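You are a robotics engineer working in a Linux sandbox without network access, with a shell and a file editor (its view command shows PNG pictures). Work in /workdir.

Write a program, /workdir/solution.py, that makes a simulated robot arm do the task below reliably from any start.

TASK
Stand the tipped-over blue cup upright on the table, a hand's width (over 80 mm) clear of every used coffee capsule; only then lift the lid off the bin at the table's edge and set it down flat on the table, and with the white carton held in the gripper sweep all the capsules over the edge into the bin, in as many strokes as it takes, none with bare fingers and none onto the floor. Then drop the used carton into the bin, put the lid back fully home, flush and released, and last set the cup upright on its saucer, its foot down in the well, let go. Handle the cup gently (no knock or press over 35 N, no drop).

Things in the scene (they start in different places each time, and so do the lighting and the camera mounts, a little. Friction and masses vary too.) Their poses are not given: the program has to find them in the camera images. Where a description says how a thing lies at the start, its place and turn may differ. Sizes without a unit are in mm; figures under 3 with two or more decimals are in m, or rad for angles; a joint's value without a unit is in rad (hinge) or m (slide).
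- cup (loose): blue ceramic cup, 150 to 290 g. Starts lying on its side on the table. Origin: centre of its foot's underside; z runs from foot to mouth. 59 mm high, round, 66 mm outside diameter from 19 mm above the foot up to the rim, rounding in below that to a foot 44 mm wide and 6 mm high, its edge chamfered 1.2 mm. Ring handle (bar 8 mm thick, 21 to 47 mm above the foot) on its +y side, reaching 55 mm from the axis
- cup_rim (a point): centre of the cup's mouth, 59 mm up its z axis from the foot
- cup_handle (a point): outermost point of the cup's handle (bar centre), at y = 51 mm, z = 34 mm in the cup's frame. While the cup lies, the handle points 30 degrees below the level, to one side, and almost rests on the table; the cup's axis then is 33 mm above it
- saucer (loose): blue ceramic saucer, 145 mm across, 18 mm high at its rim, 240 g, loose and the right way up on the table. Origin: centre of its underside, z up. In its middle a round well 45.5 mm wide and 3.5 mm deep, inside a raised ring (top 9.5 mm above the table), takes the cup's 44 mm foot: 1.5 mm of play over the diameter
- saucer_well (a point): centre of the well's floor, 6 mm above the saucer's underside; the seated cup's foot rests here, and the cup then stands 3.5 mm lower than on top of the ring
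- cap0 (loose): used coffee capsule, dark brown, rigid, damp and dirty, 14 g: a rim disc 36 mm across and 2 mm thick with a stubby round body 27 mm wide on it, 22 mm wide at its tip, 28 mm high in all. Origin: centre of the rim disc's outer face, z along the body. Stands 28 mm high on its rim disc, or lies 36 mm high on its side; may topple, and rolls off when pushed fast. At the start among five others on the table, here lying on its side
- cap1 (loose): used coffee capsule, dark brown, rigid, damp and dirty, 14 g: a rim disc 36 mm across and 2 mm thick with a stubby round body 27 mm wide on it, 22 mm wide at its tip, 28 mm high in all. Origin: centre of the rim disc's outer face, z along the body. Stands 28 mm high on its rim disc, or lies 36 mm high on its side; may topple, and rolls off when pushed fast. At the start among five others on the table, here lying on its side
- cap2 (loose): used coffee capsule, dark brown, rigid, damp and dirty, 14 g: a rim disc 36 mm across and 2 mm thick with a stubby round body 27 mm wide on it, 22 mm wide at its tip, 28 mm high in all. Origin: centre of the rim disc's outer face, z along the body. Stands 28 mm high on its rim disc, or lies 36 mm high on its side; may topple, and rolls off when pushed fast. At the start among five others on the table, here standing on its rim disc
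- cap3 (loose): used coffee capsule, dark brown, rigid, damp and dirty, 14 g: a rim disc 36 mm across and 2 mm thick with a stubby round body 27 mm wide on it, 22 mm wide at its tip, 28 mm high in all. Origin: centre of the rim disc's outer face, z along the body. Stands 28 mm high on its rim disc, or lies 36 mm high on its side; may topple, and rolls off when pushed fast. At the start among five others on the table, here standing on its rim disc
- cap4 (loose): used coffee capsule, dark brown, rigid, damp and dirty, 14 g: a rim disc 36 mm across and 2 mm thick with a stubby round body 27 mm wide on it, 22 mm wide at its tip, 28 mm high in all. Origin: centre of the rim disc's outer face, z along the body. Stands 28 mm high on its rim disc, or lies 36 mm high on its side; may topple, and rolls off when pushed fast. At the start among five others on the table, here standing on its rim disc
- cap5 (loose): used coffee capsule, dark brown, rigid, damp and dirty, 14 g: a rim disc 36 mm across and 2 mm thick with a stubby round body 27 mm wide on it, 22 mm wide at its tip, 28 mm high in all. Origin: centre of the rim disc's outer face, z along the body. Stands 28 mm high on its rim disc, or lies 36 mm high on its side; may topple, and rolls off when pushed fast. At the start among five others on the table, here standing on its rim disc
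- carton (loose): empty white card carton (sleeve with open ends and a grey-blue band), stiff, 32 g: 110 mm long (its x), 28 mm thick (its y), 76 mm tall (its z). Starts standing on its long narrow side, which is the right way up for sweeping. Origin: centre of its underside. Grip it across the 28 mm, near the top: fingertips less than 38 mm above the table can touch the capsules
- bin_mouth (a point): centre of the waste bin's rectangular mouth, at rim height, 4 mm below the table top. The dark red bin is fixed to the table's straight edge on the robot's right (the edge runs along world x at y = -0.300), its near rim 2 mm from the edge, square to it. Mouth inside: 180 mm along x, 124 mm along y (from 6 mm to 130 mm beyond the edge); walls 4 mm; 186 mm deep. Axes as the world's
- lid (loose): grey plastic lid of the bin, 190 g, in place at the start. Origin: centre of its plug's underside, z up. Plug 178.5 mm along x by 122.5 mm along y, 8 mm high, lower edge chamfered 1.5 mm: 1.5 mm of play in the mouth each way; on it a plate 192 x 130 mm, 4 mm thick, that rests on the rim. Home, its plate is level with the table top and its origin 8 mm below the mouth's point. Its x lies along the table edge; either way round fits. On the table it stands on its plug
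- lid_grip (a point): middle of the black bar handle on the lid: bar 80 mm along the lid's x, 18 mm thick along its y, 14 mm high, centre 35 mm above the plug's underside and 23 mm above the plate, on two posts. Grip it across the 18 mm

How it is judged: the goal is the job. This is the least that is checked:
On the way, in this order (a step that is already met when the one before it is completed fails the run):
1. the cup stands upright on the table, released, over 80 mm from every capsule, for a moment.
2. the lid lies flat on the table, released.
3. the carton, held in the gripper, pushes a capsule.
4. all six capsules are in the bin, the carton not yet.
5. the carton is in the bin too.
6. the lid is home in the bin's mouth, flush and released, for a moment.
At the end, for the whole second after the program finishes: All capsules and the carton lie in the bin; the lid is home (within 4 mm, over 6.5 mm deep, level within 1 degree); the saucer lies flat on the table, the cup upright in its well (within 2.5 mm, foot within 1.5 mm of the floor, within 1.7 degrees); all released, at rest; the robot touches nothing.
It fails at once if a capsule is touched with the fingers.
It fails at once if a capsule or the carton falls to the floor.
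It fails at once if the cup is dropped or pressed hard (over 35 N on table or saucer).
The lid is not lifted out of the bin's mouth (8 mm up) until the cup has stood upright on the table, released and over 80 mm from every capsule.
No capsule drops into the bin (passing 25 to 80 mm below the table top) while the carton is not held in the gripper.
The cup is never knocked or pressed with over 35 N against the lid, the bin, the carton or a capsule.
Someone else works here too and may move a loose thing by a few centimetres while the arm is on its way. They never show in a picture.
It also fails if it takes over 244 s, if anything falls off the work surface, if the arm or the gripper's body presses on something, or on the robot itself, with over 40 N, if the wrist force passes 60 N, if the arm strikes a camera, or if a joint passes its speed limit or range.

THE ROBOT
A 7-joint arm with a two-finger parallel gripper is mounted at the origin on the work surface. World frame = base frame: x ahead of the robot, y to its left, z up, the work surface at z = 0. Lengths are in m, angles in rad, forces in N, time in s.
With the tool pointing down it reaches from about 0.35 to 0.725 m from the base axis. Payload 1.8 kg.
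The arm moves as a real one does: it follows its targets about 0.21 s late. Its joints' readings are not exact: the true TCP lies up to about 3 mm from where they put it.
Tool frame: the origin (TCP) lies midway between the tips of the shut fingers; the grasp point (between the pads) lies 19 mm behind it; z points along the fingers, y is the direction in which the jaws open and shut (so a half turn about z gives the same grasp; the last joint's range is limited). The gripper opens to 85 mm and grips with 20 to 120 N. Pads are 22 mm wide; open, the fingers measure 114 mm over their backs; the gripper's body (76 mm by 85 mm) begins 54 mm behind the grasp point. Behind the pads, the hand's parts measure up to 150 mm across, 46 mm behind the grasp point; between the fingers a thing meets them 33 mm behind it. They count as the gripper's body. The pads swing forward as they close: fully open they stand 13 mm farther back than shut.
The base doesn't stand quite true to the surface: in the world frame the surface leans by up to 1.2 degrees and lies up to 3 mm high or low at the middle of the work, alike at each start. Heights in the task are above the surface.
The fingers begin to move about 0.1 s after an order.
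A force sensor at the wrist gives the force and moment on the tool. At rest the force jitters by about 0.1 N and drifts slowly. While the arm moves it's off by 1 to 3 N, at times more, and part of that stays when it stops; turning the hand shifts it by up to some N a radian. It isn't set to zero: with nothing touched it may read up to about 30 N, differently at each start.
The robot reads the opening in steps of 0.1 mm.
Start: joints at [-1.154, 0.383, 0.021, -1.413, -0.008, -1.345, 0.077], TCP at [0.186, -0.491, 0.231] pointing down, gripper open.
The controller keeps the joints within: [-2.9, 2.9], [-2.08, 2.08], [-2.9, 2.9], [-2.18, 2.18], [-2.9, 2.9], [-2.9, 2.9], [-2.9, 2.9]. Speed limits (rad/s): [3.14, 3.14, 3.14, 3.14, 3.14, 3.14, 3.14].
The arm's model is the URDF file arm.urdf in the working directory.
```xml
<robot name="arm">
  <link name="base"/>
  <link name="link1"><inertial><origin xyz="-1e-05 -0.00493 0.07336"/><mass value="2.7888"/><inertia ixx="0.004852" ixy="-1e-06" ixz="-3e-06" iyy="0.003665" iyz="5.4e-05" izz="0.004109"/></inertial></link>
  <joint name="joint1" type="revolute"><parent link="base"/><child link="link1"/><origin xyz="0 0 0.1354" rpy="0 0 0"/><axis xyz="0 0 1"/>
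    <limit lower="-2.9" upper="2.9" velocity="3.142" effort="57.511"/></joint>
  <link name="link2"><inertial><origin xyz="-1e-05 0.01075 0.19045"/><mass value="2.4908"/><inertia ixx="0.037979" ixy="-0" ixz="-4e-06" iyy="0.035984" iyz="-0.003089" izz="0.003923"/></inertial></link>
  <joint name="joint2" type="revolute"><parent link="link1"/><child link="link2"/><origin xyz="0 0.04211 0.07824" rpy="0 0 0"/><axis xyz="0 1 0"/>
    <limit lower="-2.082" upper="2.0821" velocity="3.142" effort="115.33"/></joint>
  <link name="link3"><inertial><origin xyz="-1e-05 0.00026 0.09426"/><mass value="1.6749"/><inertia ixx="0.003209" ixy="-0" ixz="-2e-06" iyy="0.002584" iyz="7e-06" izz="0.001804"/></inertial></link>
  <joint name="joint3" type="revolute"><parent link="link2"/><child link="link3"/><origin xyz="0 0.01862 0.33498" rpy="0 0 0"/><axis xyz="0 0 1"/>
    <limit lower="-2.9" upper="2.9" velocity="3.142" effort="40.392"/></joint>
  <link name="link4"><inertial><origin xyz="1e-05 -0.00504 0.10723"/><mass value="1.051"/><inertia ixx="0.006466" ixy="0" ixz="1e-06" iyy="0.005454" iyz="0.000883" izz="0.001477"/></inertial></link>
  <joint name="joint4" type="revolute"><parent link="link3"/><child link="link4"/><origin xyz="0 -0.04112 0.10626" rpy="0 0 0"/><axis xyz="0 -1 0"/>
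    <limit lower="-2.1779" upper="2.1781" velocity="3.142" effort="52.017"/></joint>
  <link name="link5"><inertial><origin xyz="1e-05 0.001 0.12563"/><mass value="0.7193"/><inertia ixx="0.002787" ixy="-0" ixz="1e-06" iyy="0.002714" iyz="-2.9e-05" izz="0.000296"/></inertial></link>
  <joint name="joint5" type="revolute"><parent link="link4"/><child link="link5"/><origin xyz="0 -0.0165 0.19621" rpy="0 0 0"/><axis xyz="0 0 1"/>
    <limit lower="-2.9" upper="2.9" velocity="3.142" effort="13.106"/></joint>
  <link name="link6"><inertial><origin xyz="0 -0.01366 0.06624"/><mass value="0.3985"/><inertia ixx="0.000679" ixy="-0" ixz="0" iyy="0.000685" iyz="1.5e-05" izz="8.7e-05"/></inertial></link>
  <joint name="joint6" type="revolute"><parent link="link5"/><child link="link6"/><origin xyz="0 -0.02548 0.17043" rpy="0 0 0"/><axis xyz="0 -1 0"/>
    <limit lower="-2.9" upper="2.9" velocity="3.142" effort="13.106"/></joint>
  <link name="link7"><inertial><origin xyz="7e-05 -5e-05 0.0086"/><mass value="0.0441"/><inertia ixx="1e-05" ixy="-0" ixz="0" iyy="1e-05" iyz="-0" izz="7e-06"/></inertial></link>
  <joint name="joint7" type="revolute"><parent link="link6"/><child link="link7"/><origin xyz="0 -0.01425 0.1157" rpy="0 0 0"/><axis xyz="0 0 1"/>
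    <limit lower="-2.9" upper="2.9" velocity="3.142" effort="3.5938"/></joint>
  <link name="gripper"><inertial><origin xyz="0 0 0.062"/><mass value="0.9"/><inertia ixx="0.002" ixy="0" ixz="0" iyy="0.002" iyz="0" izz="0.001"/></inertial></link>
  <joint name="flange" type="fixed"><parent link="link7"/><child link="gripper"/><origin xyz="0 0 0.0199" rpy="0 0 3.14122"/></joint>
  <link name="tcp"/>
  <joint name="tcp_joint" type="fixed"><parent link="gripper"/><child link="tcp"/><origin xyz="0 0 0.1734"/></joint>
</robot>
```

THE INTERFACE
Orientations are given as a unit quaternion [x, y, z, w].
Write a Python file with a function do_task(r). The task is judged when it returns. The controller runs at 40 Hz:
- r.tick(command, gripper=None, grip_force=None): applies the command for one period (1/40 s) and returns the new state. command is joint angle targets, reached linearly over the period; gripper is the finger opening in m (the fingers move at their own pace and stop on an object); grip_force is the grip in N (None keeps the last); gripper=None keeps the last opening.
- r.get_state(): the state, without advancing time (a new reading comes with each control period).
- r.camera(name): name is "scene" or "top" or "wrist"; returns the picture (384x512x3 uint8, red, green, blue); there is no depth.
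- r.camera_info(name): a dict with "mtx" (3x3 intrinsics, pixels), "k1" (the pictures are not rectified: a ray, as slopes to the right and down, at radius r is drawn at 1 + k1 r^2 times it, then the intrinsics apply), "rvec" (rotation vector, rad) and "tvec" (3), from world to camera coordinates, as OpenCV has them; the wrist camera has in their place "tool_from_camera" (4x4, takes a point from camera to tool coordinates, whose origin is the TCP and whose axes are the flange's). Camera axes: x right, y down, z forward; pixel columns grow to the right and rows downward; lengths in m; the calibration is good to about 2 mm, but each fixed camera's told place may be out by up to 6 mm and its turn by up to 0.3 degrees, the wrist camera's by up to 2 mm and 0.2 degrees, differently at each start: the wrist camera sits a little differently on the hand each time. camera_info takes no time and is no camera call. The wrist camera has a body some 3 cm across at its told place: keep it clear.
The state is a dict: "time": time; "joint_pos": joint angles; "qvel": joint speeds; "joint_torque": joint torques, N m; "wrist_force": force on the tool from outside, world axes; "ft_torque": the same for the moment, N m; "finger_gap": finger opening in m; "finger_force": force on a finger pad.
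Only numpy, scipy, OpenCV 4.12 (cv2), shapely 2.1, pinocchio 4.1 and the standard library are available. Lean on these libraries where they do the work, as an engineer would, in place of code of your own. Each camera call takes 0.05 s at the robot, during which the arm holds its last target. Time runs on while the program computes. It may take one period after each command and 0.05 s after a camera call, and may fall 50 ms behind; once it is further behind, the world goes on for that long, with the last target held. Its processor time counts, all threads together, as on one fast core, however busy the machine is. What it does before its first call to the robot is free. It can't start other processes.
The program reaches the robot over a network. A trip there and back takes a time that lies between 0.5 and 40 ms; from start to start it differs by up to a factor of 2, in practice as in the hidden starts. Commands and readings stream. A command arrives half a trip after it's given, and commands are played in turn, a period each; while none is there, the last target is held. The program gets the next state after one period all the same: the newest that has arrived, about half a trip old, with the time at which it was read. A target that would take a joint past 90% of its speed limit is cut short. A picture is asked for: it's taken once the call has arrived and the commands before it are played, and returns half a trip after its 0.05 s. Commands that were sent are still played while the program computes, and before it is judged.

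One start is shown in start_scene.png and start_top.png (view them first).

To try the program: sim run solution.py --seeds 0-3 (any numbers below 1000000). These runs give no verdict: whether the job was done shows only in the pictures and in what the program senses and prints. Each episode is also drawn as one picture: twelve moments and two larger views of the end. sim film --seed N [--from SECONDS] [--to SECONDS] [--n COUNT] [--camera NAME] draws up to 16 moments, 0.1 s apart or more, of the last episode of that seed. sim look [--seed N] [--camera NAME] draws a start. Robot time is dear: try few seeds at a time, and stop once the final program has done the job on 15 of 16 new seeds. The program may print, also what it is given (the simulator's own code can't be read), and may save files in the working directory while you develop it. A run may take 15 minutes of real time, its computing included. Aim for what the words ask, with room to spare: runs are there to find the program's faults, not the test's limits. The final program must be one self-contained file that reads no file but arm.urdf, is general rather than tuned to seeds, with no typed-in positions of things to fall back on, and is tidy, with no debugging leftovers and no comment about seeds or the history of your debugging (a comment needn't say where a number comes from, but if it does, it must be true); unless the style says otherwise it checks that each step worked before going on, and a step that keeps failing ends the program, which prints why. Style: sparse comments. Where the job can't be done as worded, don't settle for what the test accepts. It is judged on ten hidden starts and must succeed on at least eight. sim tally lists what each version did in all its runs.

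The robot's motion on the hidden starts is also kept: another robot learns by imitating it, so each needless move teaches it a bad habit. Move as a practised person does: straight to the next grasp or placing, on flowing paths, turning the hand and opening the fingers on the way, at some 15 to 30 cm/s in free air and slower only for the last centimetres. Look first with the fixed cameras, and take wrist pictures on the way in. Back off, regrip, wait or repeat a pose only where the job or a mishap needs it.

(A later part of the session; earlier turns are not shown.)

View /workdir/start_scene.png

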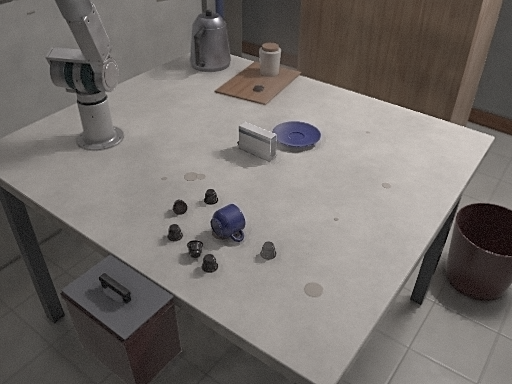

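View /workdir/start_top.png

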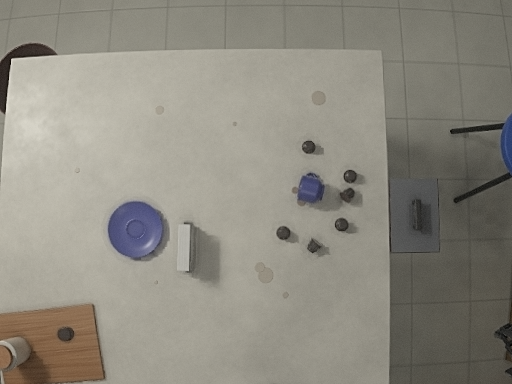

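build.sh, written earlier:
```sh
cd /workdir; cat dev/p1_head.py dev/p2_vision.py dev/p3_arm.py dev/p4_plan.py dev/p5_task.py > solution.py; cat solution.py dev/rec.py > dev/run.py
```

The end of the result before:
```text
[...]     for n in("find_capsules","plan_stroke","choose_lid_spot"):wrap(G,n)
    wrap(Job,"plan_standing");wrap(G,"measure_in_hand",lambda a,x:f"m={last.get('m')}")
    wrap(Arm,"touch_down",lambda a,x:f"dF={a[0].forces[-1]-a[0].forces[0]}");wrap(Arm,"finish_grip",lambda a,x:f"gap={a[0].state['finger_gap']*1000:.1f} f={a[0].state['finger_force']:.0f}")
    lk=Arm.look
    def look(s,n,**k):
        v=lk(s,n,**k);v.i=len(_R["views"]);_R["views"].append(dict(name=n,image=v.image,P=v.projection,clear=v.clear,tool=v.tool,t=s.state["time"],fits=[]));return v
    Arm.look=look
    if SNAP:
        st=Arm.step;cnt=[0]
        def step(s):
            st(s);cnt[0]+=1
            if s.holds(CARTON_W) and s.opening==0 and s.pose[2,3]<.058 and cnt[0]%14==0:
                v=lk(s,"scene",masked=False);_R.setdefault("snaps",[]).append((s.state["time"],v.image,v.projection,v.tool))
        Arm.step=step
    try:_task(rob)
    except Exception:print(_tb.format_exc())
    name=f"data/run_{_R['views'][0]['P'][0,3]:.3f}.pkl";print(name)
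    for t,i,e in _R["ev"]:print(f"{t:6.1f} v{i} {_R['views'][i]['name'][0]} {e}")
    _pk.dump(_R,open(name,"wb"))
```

```bash
cd /workdir; cat > dev/dbg.py <<'E'
src=open("dev/offline.py").read().split("for k in")[0];exec(src)
for k in (0,16):
  j=Job(Fake(pickle.load(open(f"data/start{k}.pkl","rb"))));a=j.arm
  ar=j.obstacles("carton","clutter");g=lying_grasp(j.cup,ar);a.plan(Way(g))
  while a.path:a.advance()
  np.set_printoptions(precision=2);print(j.cup[:3,3],a.q)
  ih=inv(g)@j.cup;tic=inv(ih)
  z=j.sweep_zone();fx=j.obstacles("saucer","carton","clutter");ls=choose_lid_spot(j.home,z,fx)
  sp=cup_spots(j.cup,j.saucer,j.obstacles("capsules")[0],z,fx+[Obstacle(footprint(ls,LID_PLATE),.01)])
  un=np.arctan2(g[1,1],g[0,1])-np.arctan2(tic[1,1],tic[0,1])
  q0=a.q
  for s in sp[:2]:
    for y in range(-75,151,25):
      goal=flat(*s,0,un+np.radians(y))@tic
      a.q=q0;a.target=g;a.plan(Way(at_height(goal,.15),FAST,.045),Way(goal),Way(at_height(goal,.15),FAST,.05),Way(at_height(lid_grasp(j.lid),.12)));Q=[]
      while a.path:a.advance();Q.append(a.q)
      Q=np.array(Q)
      q=q0;P=[];poses=[g,at_height(goal,.15),goal,at_height(lid_grasp(j.lid),.12)]
      for st,en in zip(poses,poses[1:]):
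        for sh in np.linspace(0,1,7)[1:]:
          q=a.kinematics.inverse(between(st,en,sh),q);P.append(q)
      P=np.array(P)
      print(s,y,f"clr {hand_clearance(goal,fx)*1e3:.0f} real q3 {np.abs(Q[:,2]).max():.2f} q4 {np.abs(Q[:,3]).min():.2f} q6 {np.abs(Q[:,5]).min():.2f} q5 {np.abs(Q[:,4]).max():.2f} v {np.abs(np.diff(Q,axis=0)).max()*40/3.14:.2f} | coarse q3 {np.abs(P[:,2]).max():.2f} q4 {np.abs(P[:,3]).min():.2f} q6 {np.abs(P[:,5]).min():.2f} max {np.abs(P).max():.2f}")
E
python3 dev/dbg.py
```

```text
[ 0.53 -0.13  0.03] [ 0.18  0.87  0.01 -1.49 -0.64 -1.24  2.6 ]
[0.56 0.19] -75 clr 10 real q3 1.18 q4 1.20 q6 0.01 q5 2.88 v 1.13 | coarse q3 1.16 q4 1.18 q6 0.02 max 2.88
[0.56 0.19] -50 clr -13 real q3 1.56 q4 1.20 q6 0.01 q5 0.63 v 1.47 | coarse q3 0.75 q4 1.16 q6 0.15 max 2.88
[0.56 0.19] -25 clr -0 real q3 0.60 q4 1.18 q6 0.23 q5 2.09 v 2.18 | coarse q3 1.23 q4 1.34 q6 0.00 max 2.61
[0.56 0.19] 0 clr 16 real q3 0.28 q4 1.17 q6 0.72 q5 1.33 v 0.76 | coarse q3 0.71 q4 1.25 q6 0.49 max 2.52
[0.56 0.19] 25 clr 15 real q3 0.24 q4 1.15 q6 1.04 q5 0.95 v 0.46 | coarse q3 0.66 q4 1.24 q6 0.93 max 2.44
[0.56 0.19] 50 clr 31 real q3 0.24 q4 1.06 q6 1.16 q5 0.76 v 0.45 | coarse q3 0.68 q4 1.21 q6 1.17 max 2.36
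[0.56 0.19] 75 clr 45 real q3 0.23 q4 0.73 q6 1.21 q5 0.63 v 0.48 | coarse q3 0.73 q4 0.85 q6 1.22 max 2.29
[0.56 0.19] 100 clr 62 real q3 0.24 q4 0.25 q6 1.24 q5 0.63 v 0.58 | coarse q3 0.80 q4 0.38 q6 1.25 max 2.35
[0.56 0.19] 125 clr 82 real q3 2.46 q4 0.02 q6 1.24 q5 1.89 v 15.64 | coarse q3 2.88 q4 0.01 q6 1.30 max 2.88
[0.56 0.19] 150 clr 82 real q3 1.85 q4 0.01 q6 1.25 q5 1.94 v 8.86 | coarse q3 2.88 q4 0.06 q6 1.35 max 2.88
[0.54 0.23] -75 clr 12 real q3 2.16 q4 0.96 q6 0.11 q5 1.72 v 0.66 | coarse q3 1.99 q4 0.37 q6 0.15 max 2.88
[0.54 0.23] -50 clr 16 real q3 1.63 q4 1.20 q6 0.01 q5 0.79 v 1.59 | coarse q3 0.53 q4 1.16 q6 0.13 max 2.88
[0.54 0.23] -25 clr -24 real q3 0.74 q4 1.18 q6 0.13 q5 2.29 v 4.69 | coarse q3 1.26 q4 1.40 q6 0.04 max 2.63
[0.54 0.23] 0 clr -1 real q3 0.27 q4 1.18 q6 0.66 q5 1.47 v 0.79 | coarse q3 0.74 q4 1.26 q6 0.40 max 2.54
[0.54 0.23] 25 clr 20 real q3 0.22 q4 1.18 q6 1.00 q5 1.03 v 0.46 | coarse q3 0.67 q4 1.24 q6 0.83 max 2.45
[0.54 0.23] 50 clr 14 real q3 0.22 q4 1.17 q6 1.15 q5 0.79 v 0.41 | coarse q3 0.68 q4 1.23 q6 1.16 max 2.38
[0.54 0.23] 75 clr 33 real q3 0.23 q4 0.88 q6 1.21 q5 0.64 v 0.46 | coarse q3 0.73 q4 1.00 q6 1.22 max 2.31
[0.54 0.23] 100 clr 45 real q3 0.23 q4 0.50 q6 1.24 q5 0.63 v 0.47 | coarse q3 0.78 q4 0.61 q6 1.25 max 2.25
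[0.54 0.23] 125 clr 62 real q3 0.62 q4 0.01 q6 1.24 q5 0.64 v 2.92 | coarse q3 0.99 q4 0.16 q6 1.25 max 2.58
[0.54 0.23] 150 clr 59 real q3 0.82 q4 0.02 q6 1.25 q5 0.84 v 2.05 | coarse q3 0.99 q4 0.01 q6 1.35 max 2.65
[ 0.57 -0.13  0.03] [ 0.23  0.74 -0.03 -1.81 -0.97 -0.85  2.48]
[0.65 0.11] -75 clr 109 real q3 1.29 q4 1.22 q6 0.00 q5 0.94 v 0.95 | coarse q3 1.68 q4 1.50 q6 0.04 max 2.73
[0.65 0.11] -50 clr 117 real q3 0.38 q4 1.15 q6 0.50 q5 1.39 v 0.86 | coarse q3 0.81 q4 1.31 q6 0.19 max 2.37
[0.65 0.11] -25 clr 135 real q3 0.29 q4 1.06 q6 0.84 q5 1.01 v 0.53 | coarse q3 0.70 q4 1.22 q6 0.77 max 2.27
[0.65 0.11] 0 clr 149 real q3 0.30 q4 0.89 q6 0.85 q5 0.93 v 0.54 | coarse q3 0.69 q4 1.06 q6 0.87 max 2.17
[0.65 0.11] 25 clr 168 real q3 0.30 q4 0.44 q6 0.85 q5 0.94 v 0.66 | coarse q3 0.75 q4 0.57 q6 0.90 max 2.09
[0.65 0.11] 50 clr 185 real q3 2.88 q4 0.00 q6 0.65 q5 2.88 v 56.08 | coarse q3 2.02 q4 0.48 q6 0.93 max 2.88
[0.65 0.11] 75 clr 165 real q3 2.88 q4 0.02 q6 0.02 q5 2.88 v 73.38 | coarse q3 2.88 q4 0.01 q6 0.95 max 2.88
[0.65 0.11] 100 clr 147 real q3 2.88 q4 0.02 q6 0.54 q5 2.88 v 73.38 | coarse q3 2.88 q4 0.27 q6 0.98 max 2.88
[0.65 0.11] 125 clr 133 real q3 2.88 q4 0.02 q6 0.03 q5 2.88 v 73.38 | coarse q3 2.88 q4 0.08 q6 1.01 max 2.88
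[0.65 0.11] 150 clr 115 real q3 1.57 q4 0.00 q6 0.86 q5 2.27 v 10.81 | coarse q3 2.88 q4 0.20 q6 1.03 max 2.88
[0.65 0.16] -75 clr 87 real q3 1.25 q4 1.23 q6 0.00 q5 0.94 v 0.99 | coarse q3 1.77 q4 1.51 q6 0.06 max 2.88
[0.65 0.16] -50 clr 88 real q3 0.43 q4 1.17 q6 0.41 q5 1.45 v 0.90 | coarse q3 0.87 q4 1.35 q6 0.09 max 2.38
[0.65 0.16] -25 clr 106 real q3 0.29 q4 1.10 q6 0.85 q5 1.04 v 0.55 | coarse q3 0.71 q4 1.25 q6 0.70 max 2.28
[0.65 0.16] 0 clr 119 real q3 0.29 q4 0.93 q6 0.85 q5 0.93 v 0.52 | coarse q3 0.70 q4 1.11 q6 0.88 max 2.18
[0.65 0.16] 25 clr 136 real q3 0.30 q4 0.47 q6 0.86 q5 0.93 v 0.64 | coarse q3 0.75 q4 0.60 q6 0.90 max 2.10
[0.65 0.16] 50 clr 156 real q3 2.88 q4 0.02 q6 0.42 q5 2.88 v 59.21 | coarse q3 1.61 q4 0.16 q6 0.93 max 2.73
[0.65 0.16] 75 clr 153 real q3 2.88 q4 0.00 q6 0.86 q5 2.88 v 73.38 | coarse q3 2.88 q4 0.24 q6 0.96 max 2.88
[0.65 0.16] 100 clr 133 real q3 2.88 q4 0.01 q6 0.48 q5 2.88 v 51.14 | coarse q3 1.71 q4 0.14 q6 0.85 max 2.88
[0.65 0.16] 125 clr 116 real q3 2.88 q4 0.02 q6 0.86 q5 2.88 v 65.70 | coarse q3 2.44 q4 0.04 q6 1.01 max 2.88
[0.65 0.16] 150 clr 102 real q3 2.88 q4 0.03 q6 0.86 q5 2.88 v 62.83 | coarse q3 2.82 q4 0.21 q6 1.04 max 2.88
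```

```bash
cd /workdir; python3 - <<'E'
import sys;sys.path.insert(0,"dev");from ed import *
sub("dev/p3_arm.py",(" or abs(q[2]) > 0.3 or min(abs(q[3]), abs(q[5])) < 0.6"," or min(abs(q[3]), abs(q[5])) < 0.6"))
E
sh dev/build.sh; python3 dev/offline.py 2>&1 | cut -c1-140
```

```text
q3max 14.0 min6 67.0 v% 45 0 lean 41 clr 136 cup [565. 190.   0.] q [-37. -71. 149.] 76 ms lid [680.  40.] -25 [[0.08, 0.45, 0.25, 0.7]] 40 
q3max 11.0 min6 51.0 v% 58 1 lean 41 clr 31 cup [370. 190.   0.] q [-55. -51. 140.] 68 ms lid [680. 220.] 0 [[0.09, 0.45, 0.25, 0.72]] 37   
q3max 13.0 min6 76.0 v% 42 2 lean 41 clr 126 cup [565. 235.   0.] q [-33. -81. 148.] 66 ms lid [700. 100.] -25 [[0.06, 0.45, 0.26, 0.7]] 41 
q3max 10.0 min6 70.0 v% 44 3 lean 41 clr 103 cup [400. 310.   0.] q [-36. -74. 151.] 63 ms lid [680. 180.] -25 [[0.06, 0.45, 0.26, 0.73]] 37
q3max 14.0 min6 56.0 v% 41 4 lean 41 clr 124 cup [595. 265.   0.] q [-50. -56. 141.] 67 ms lid [660. 120.] 0 [[0.04, 0.45, 0.26, 0.74]] 43  
q3max 10.0 min6 70.0 v% 45 5 lean 41 clr 108 cup [340. 310.   0.] q [-38. -71. 150.] 69 ms lid [680. 220.] -25 [[0.08, 0.57, 0.24, 0.68]] 35
q3max 12.0 min6 66.0 v% 46 6 lean 41 clr 86 cup [355. 295.   0.] q [-41. -69. 143.] 78 ms lid [620. 220.] 0 [[0.06, 0.45, 0.26, 0.7]] 49    
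q3max 15.0 min6 66.0 v% 43 7 lean 41 clr 108 cup [610. 280.   0.] q [-41. -67. 146.] 72 ms lid [700. 100.] -25 [[0.05, 0.45, 0.26, 0.72]] 39
q3max 11.0 min6 55.0 v% 56 8 lean 41 clr 46 cup [355. 235.   0.] q [-51. -55. 144.] 117 ms lid [660. 260.] -25 [[0.06, 0.45, 0.26, 0.69]] 37
q3max 16.0 min6 44.0 v% 56 9 lean 41 clr 102 cup [550. 310.   0.] q [-61. -44. 138.] 92 ms lid [660. 160.] 0 [[0.1, 0.46, 0.19, 0.54]] 39   
q3max 10.0 min6 61.0 v% 48 10 lean 41 clr 62 cup [340. 235.   0.] q [-36. -73. 150.] 115 ms lid [700. 120.] -25 [[0.06, 0.45, 0.25, 0.71]] 4
q3max 12.0 min6 70.0 v% 47 11 lean 41 clr 69 cup [400. 295.   0.] q [-37. -72. 151.] 132 ms lid [680. 160.] -25 [[0.07, 0.45, 0.26, 0.7]] 38
q3max 12.0 min6 71.0 v% 44 12 lean 41 clr 81 cup [535. 205.   0.] q [-32. -80. 151.] 121 ms lid [680. 100.] -25 [[0.06, 0.45, 0.26, 0.74]] 3
q3max 10.0 min6 63.0 v% 47 13 lean 41 clr 106 cup [340. 235.   0.] q [-45. -63. 142.] 126 ms lid [680. 200.] 0 [[0.05, 0.45, 0.25, 0.7]] 43 
q3max 12.0 min6 72.0 v% 30 14 lean 41 clr 125 cup [505. 430.   0.] q [-36. -78. 146.] 154 ms lid [620. 260.] -25 [[0.04, 0.45, 0.26, 0.73]] 
q3max 13.0 min6 54.0 v% 55 15 lean 36 clr 28 cup [385. 310.   0.] q [-45. -53. 142.] 152 ms lid [680. 200.] -25 [[0.09, 0.45, 0.26, 0.75]] 3
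q3max 16.0 min6 48.0 v% 53 16 lean 41 clr 177 cup [655. 115.   0.] q [-55. -49. 142.] 106 ms lid [480. 100.] 0 [[0.03, 0.45, 0.26, 0.7]] 37 
q3max 13.0 min6 60.0 v% 38 17 lean 41 clr 149 cup [565. 235.   0.] q [-44. -62. 144.] 173 ms lid [640.  80.] 0 [[0.05, 0.45, 0.23, 0.68]] 47
q3max 14.0 min6 69.0 v% 44 18 lean 41 clr 124 cup [550. 235.   0.] q [-38. -73. 145.] 116 ms lid [700. 120.] -25 [[0.04, 0.44, 0.26, 0.73]] 
q3max 17.0 min6 54.0 v% 52 19 lean 41 clr 72 cup [685. 160.   0.] q [-36. -75. 148.] 96 ms lid [280. 300.] 0 [[0.08, 0.45, 0.26, 0.7]] 43   
q3max 14.0 min6 51.0 v% 39 20 lean 41 clr 111 cup [655. 250.   0.] q [-53. -51. 147.] 115 ms lid [640. 100.] 0 [[0.06, 0.45, 0.26, 0.7]] 55 
q3max 13.0 min6 68.0 v% 45 21 lean 41 clr 83 cup [520. 205.   0.] q [-37. -74. 146.] 115 ms lid [700. 120.] -25 [[0.1, 0.46, 0.26, 0.69]] 42
q3max 12.0 min6 50.0 v% 59 22 lean 31 clr 7 cup [340. 250.   0.] q [-31. -65. 146.] 121 ms lid [680. 220.] -25 [[0.04, 0.45, 0.26, 0.72]] 41
q3max 14.0 min6 56.0 v% 44 23 lean 41 clr 80 cup [610. 265.   0.] q [-47. -59. 143.] 99 ms lid [680. 120.] 0 [[0.05, 0.44, 0.26, 0.72]] 45  
q3max 14.0 min6 45.0 v% 64 24 lean 41 clr 102 cup [385. 265.   0.] q [-60. -45. 140.] 116 ms lid [680. 160.] 0 [[0.08, 0.46, 0.26, 0.73]] 37
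q3max 11.0 min6 51.0 v% 57 25 lean 41 clr 78 cup [385. 190.   0.] q [-53. -51. 147.] 84 ms lid [700.  60.] -25 [[0.05, 0.44, 0.24, 0.73]] 50
q3max 14.0 min6 63.0 v% 39 26 lean 41 clr 142 cup [610. 265.   0.] q [-39. -69. 148.] 111 ms lid [700.  80.] -25 [[0.04, 0.45, 0.26, 0.72]] 
q3max 17.0 min6 54.0 v% 49 27 lean 41 clr 55 cup [670. 235.   0.] q [-51. -55. 145.] 89 ms lid [320. 260.] -50 [[0.04, 0.45, 0.25, 0.72]] 40
q3max 16.0 min6 62.0 v% 48 28 lean 41 clr 37 cup [640. 250.   0.] q [-43. -65. 147.] 67 ms lid [320. 260.] 25 [[0.06, 0.45, 0.26, 0.74]] 41 
q3max 14.0 min6 64.0 v% 37 29 lean 41 clr 115 cup [580. 340.   0.] q [-43. -66. 144.] 134 ms lid [680. 200.] 0 [[0.09, 0.45, 0.26, 0.74]] 39
```

```bash
cd /workdir; awk 'length>120' solution.py | wc -l; python3 - <<'E'
import re,ast,collections
s=open("solution.py").read();t=ast.parse(s)
names=set()
for n in ast.walk(t):
    if isinstance(n,(ast.FunctionDef,ast.ClassDef)):names.add(n.name)
    if isinstance(n,ast.Name) and isinstance(n.ctx,ast.Store):names.add(n.id)
    if isinstance(n,ast.Attribute) and isinstance(n.ctx,ast.Store):names.add(n.attr)
    if isinstance(n,ast.arg):names.add(n.arg)
c=collections.Counter(re.findall(r"\w+",s))
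print([n for n in names if c[n]<2])
E
tail -c 200 solution.py | cat -A | tail -3; grep -n "^$" -c solution.py; python3 - <<'E'
import re
s=open("/workdir/solution.py").read()
print([m.start() for m in re.finditer(r"\n{4,}",s)])
for m in re.finditer(r"(\n*)# -{20,}.*",s):print(len(m.group(1)),m.group(0).strip())
E
sim run solution.py --seeds 100-103
```

```text
0
['do_task']
        job.seat_cup()$
    except Failure as failure:$
        print(f"Stopped: {failure}.")$
240
[]
3 # ---------------------------------------------------------------- geometry
3 # ---------------------------------------------------------------- vision
3 # ---------------------------------------------------------------- arm
3 # ---------------------------------------------------------------- planning
3 # ---------------------------------------------------------------- the job
seed 100: ran (62.56 s, 0.15 s of it while the program computed)
  peaks (forces smoothed over 0.04 s; joint_speed as a share of its limit): {'wrist_N': 12.22, 'joint_speed': 0.46}
seed 101: ran (56.47 s, 0.13 s of it while the program computed)
  peaks (forces smoothed over 0.04 s; joint_speed as a share of its limit): {'wrist_N': 22.38, 'joint_speed': 0.45}
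  printed:
    Stopped: the lid does not go home.
seed 102: ran (61.44 s, 0.11 s of it while the program computed)
  peaks (forces smoothed over 0.04 s; joint_speed as a share of its limit): {'wrist_N': 11.9, 'joint_speed': 0.43}; upsets: ['carton was moved 26 mm at 2.7 s']
seed 103: ran (65.47 s, 0.29 s of it while the program computed)
  peaks (forces smoothed over 0.04 s; joint_speed as a share of its limit): {'wrist_N': 11.65, 'joint_speed': 0.54}; upsets: ['carton was moved 18 mm at 6.4 s']
seed 100 drawn, picture: /workdir/pics/film_48_100.png
seed 101 drawn, picture: /workdir/pics/film_48_101.png
seed 102 drawn, picture: /workdir/pics/film_48_102.png
seed 103 drawn, picture: /workdir/pics/film_48_103.png
4 run
```

View /workdir/pics/film_48_101.png

```bash
cd /workdir; sim film --seed 101 --from 42 --to 56.4 --n 16 --camera scene; sim tally | tail -20
```

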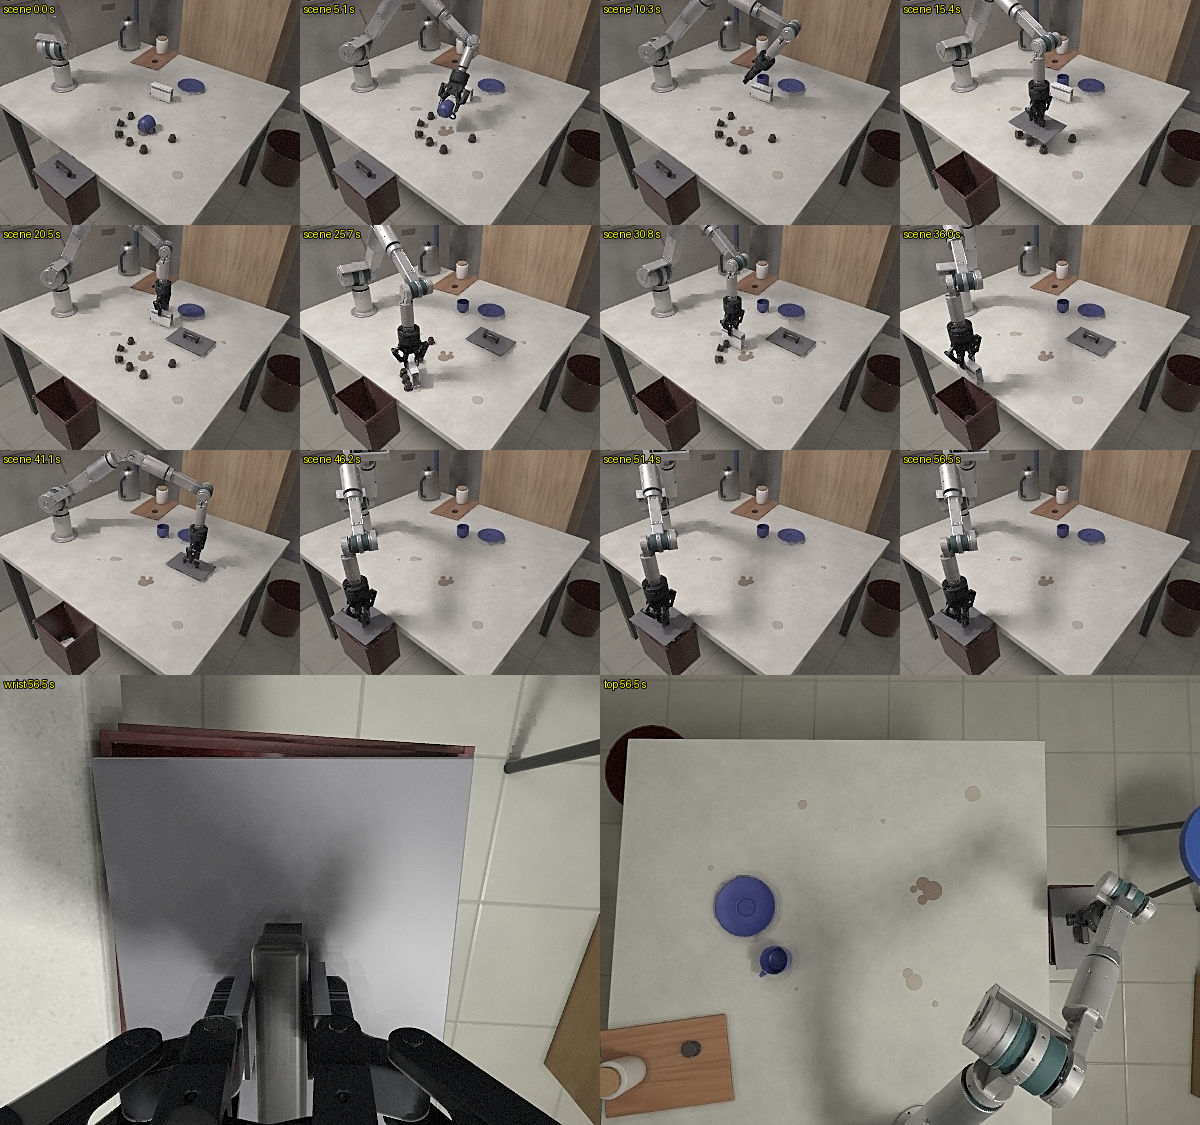

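```text
picture: /workdir/pics/part_5_101.png
version 1, dev/dump.py: 30 runs, on seeds 0-29; peak wrist force 0 N, highest fall 0 mm
version 2, dev/ident.py: 1 runs, on seeds 0; peak wrist force 12 N, highest fall 0 mm
version 3, dev/run.py: 1 runs, on seeds 0; peak wrist force 12 N, highest fall 133 mm
version 4, dev/run.py: 4 runs, on seeds 1-4; peak wrist force 14 N, highest fall 168 mm
version 5, dev/run.py: 4 runs, on seeds 2,5-6,22; peak wrist force 13 N, highest fall 172 mm
version 6, dev/run.py: 4 runs, on seeds 11,14,20,23; peak wrist force 14 N, highest fall 182 mm
version 7, solution.py as it stands: 4 runs, on seeds 100-103; peak wrist force 22 N, highest fall 164 mm
```

```bash
cd /workdir; sim run dev/run.py --seeds 101 | cut -c1-150; cat dev/show.py
```

```text
seed 101: ran (56.47 s, 0.13 s of it while the program computed)
  peaks (forces smoothed over 0.04 s; joint_speed as a share of its limit): {'wrist_N': 22.38, 'joint_speed': 0.45}
  printed:
    Stopped: the lid does not go home.
    data/run_340.083.pkl
       0.0 v1 s locate_cup [565.9 -34.3  32.9] 0.4 (159ms) m=0.87
       0.0 v1 s locate_saucer [525.1 423.9  -1.1] 0.0 (12ms) m=1.0
       0.0 v1 s find_carton [471.5 232.5  -0. ] 6.1 (220ms) m=0.8
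       0.0 v1 s find_lid_on_bin [ 491.7 -368.   -12. ] 0.0 (32ms) m=0.7
       0.0 v1 s find_capsules 512,-106L/35 468,-50L/35 642,-106/35 690,16/35 572,-108/36 462,22/37 (28ms) 
       2.9 v2 w locate_cup [563.9 -33.2  31.8] -1.1 (36ms) m=0.9
       3.2 v3 w locate_cup [564.2 -33.4  30.6] -0.9 (44ms) m=0.92
       4.0 v3 w choose_lid_spot [660. 200.   0.] 0.0 (59ms) 
       4.0 v3 w plan_standing [400. 340.   0.] 46.1 (119ms) 
       4.3 v3 w finish_grip True (15ms) gap=65.3 f=32
       8.4 v3 w touch_down 1.60 (145ms) dF=[ 2.  -0.   4.4]
      12.1 v4 w track_lid [ 486.4 -367.7  -13.6] -0.2 (28ms) m=0.57
      12.5 v5 w track_lid [ 486.4 -368.2  -13.3] -0.2 (20ms) m=0.92
      13.1 v6 w measure_in_hand [-12.1   1.   24.6] 0.1 (18ms) m=0.9
      13.1 v7 t locate_cup [395.1 337.2  -0. ] 46.1 (32ms) m=0.87
      13.1 v7 t track_carton [466.5 232.4  -0.2] 6.3 (36ms) m=0.8
      13.1 v7 t locate_saucer [520.1 423.8  -0.9] 0.0 (12ms) m=1.0
      13.1 v7 t find_capsules 637,-106/34 463,-50L/35 507,-106L/35 567,-110/36 685,16/36 457,20/37 (36ms) 
      13.1 v7 t choose_lid_spot [660. 200.   0.] 0.0 (79ms) 
      13.4 v7 t finish_grip True (9ms) gap=16.9 f=54
      17.5 v7 t touch_down 0.78 (155ms) dF=[0.1 0.5 4.4]
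      19.3 v8 w track_carton [468.5 233.7  -0.4] 5.7 (12ms) m=1.0
      19.7 v9 w track_carton [468.6 233.4  -0.1] 5.8 (12ms) m=0.97
      20.2 v10 t find_capsules 465,-50L/35 507,-106L/35 637,-106/35 685,16/36 567,-110/36 457,20/37 (48ms) 
      20.6 v10 t finish_grip True (16ms) gap=27.4 f=31
      20.6 v10 t plan_stroke h=-30 [694.3  47.4] [ 472.3 -337.1] [4, 3, 2] (40ms) 
      27.5 v11 t track_lid [658.5 199.2   1.5] 0.2 (16ms) m=0.92
      27.5 v11 t find_capsules 463,-50L/35 507,-106L/35 457,20/37 (36ms) 
      27.5 v11 t plan_stroke h=0 [474.8  52. ] [ 474.8 -312. ] [2, 0, 1] (24ms) 
      36.0 v12 t track_lid [658.5 199.4   1.5] 0.4 (68ms) m=0.91
      36.0 v12 t find_capsules [] (32ms) 
      40.0 v14 w track_lid [660.1 205.5  -2.6] -0.2 (90ms) m=0.8
      40.3 v15 w track_lid [663.9 199.7  -0.7] 0.2 (84ms) m=0.72
      40.5 v16 w track_lid [665.4 199.8  -0.6] 0.1 (16ms) m=0.89
      41.7 v16 w finish_grip True (10ms) gap=16.9 f=53
      41.7 v17 w measure_in_hand [-13.9  -4.4  20.7] 3.6 (27ms) m=0.33
      45.8 v17 w touch_down 7.20 (154ms) dF=[-1.   2.4  8.6]
      47.4 v17 w touch_down 7.42 (59ms) dF=[-2.   2.5  7.8]
      48.9 v17 w touch_down 7.02 (67ms) dF=[-2.   3.6  8.2]
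      50.5 v17 w touch_down 7.06 (65ms) dF=[-1.9  1.8  7.6]
      52.0 v17 w touch_down 7.29 (68ms) dF=[-2.2  3.1  8.1]
      53.6 v17 w touch_down 7.11 (79ms) dF=[-2.2  2.6  7.3]
      55.2 v17 w touch_down 7.02 (55ms) dF=[-2.5  2.9  7.7]
seed 101 drawn, picture: /workdir/pics/film_49_101.png
1 run
import sys,pickle;sys.path.insert(0,"dev")
exec(open("solution.py").read())
R=pickle.load(open(sys.argv[1],"rb"));ids=[int(x) for x in sys.argv[2].split(",")] if len(sys.argv)>2 else range(len(R["views"]));s=float(sys.argv[3]) if len(sys.argv)>3 else .7
out=[]
for i in ids:
    d=R["views"][i];v=View(d["image"],d["P"],d["clear"],None);im=cv2.resize(v.image[...,::-1],None,fx=s,fy=s,interpolation=cv2.INTER_CUBIC if s>1 else cv2.INTER_AREA)
    cs=cv2.findContours(cv2.resize(v.clear,im.shape[1::-1],interpolation=0),cv2.RETR_LIST,1)[0];cv2.drawContours(im,cs,-1,(0,0,255),1)
    for parts,pose in d["fits"]:
        for pts in parts:
            for u in v.project(v.outline(apply(pose,pts),4)[0]):cv2.circle(im,tuple(((u+.5)*s-.5).round().astype(int)),0,(0,255,255),1)
    cv2.putText(im,f"v{i} {d['t']:.1f}",(5,18),0,.6,(0,255,0),2);out.append(im)
n=max(1,int(2000/out[0].shape[1]));n=min(n,len(out));out+=[out[0]*0]*(-len(out)%n)
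cv2.imwrite("dev/z.png",np.vstack([np.hstack(out[i:i+n]) for i in range(0,len(out),n)]))
```

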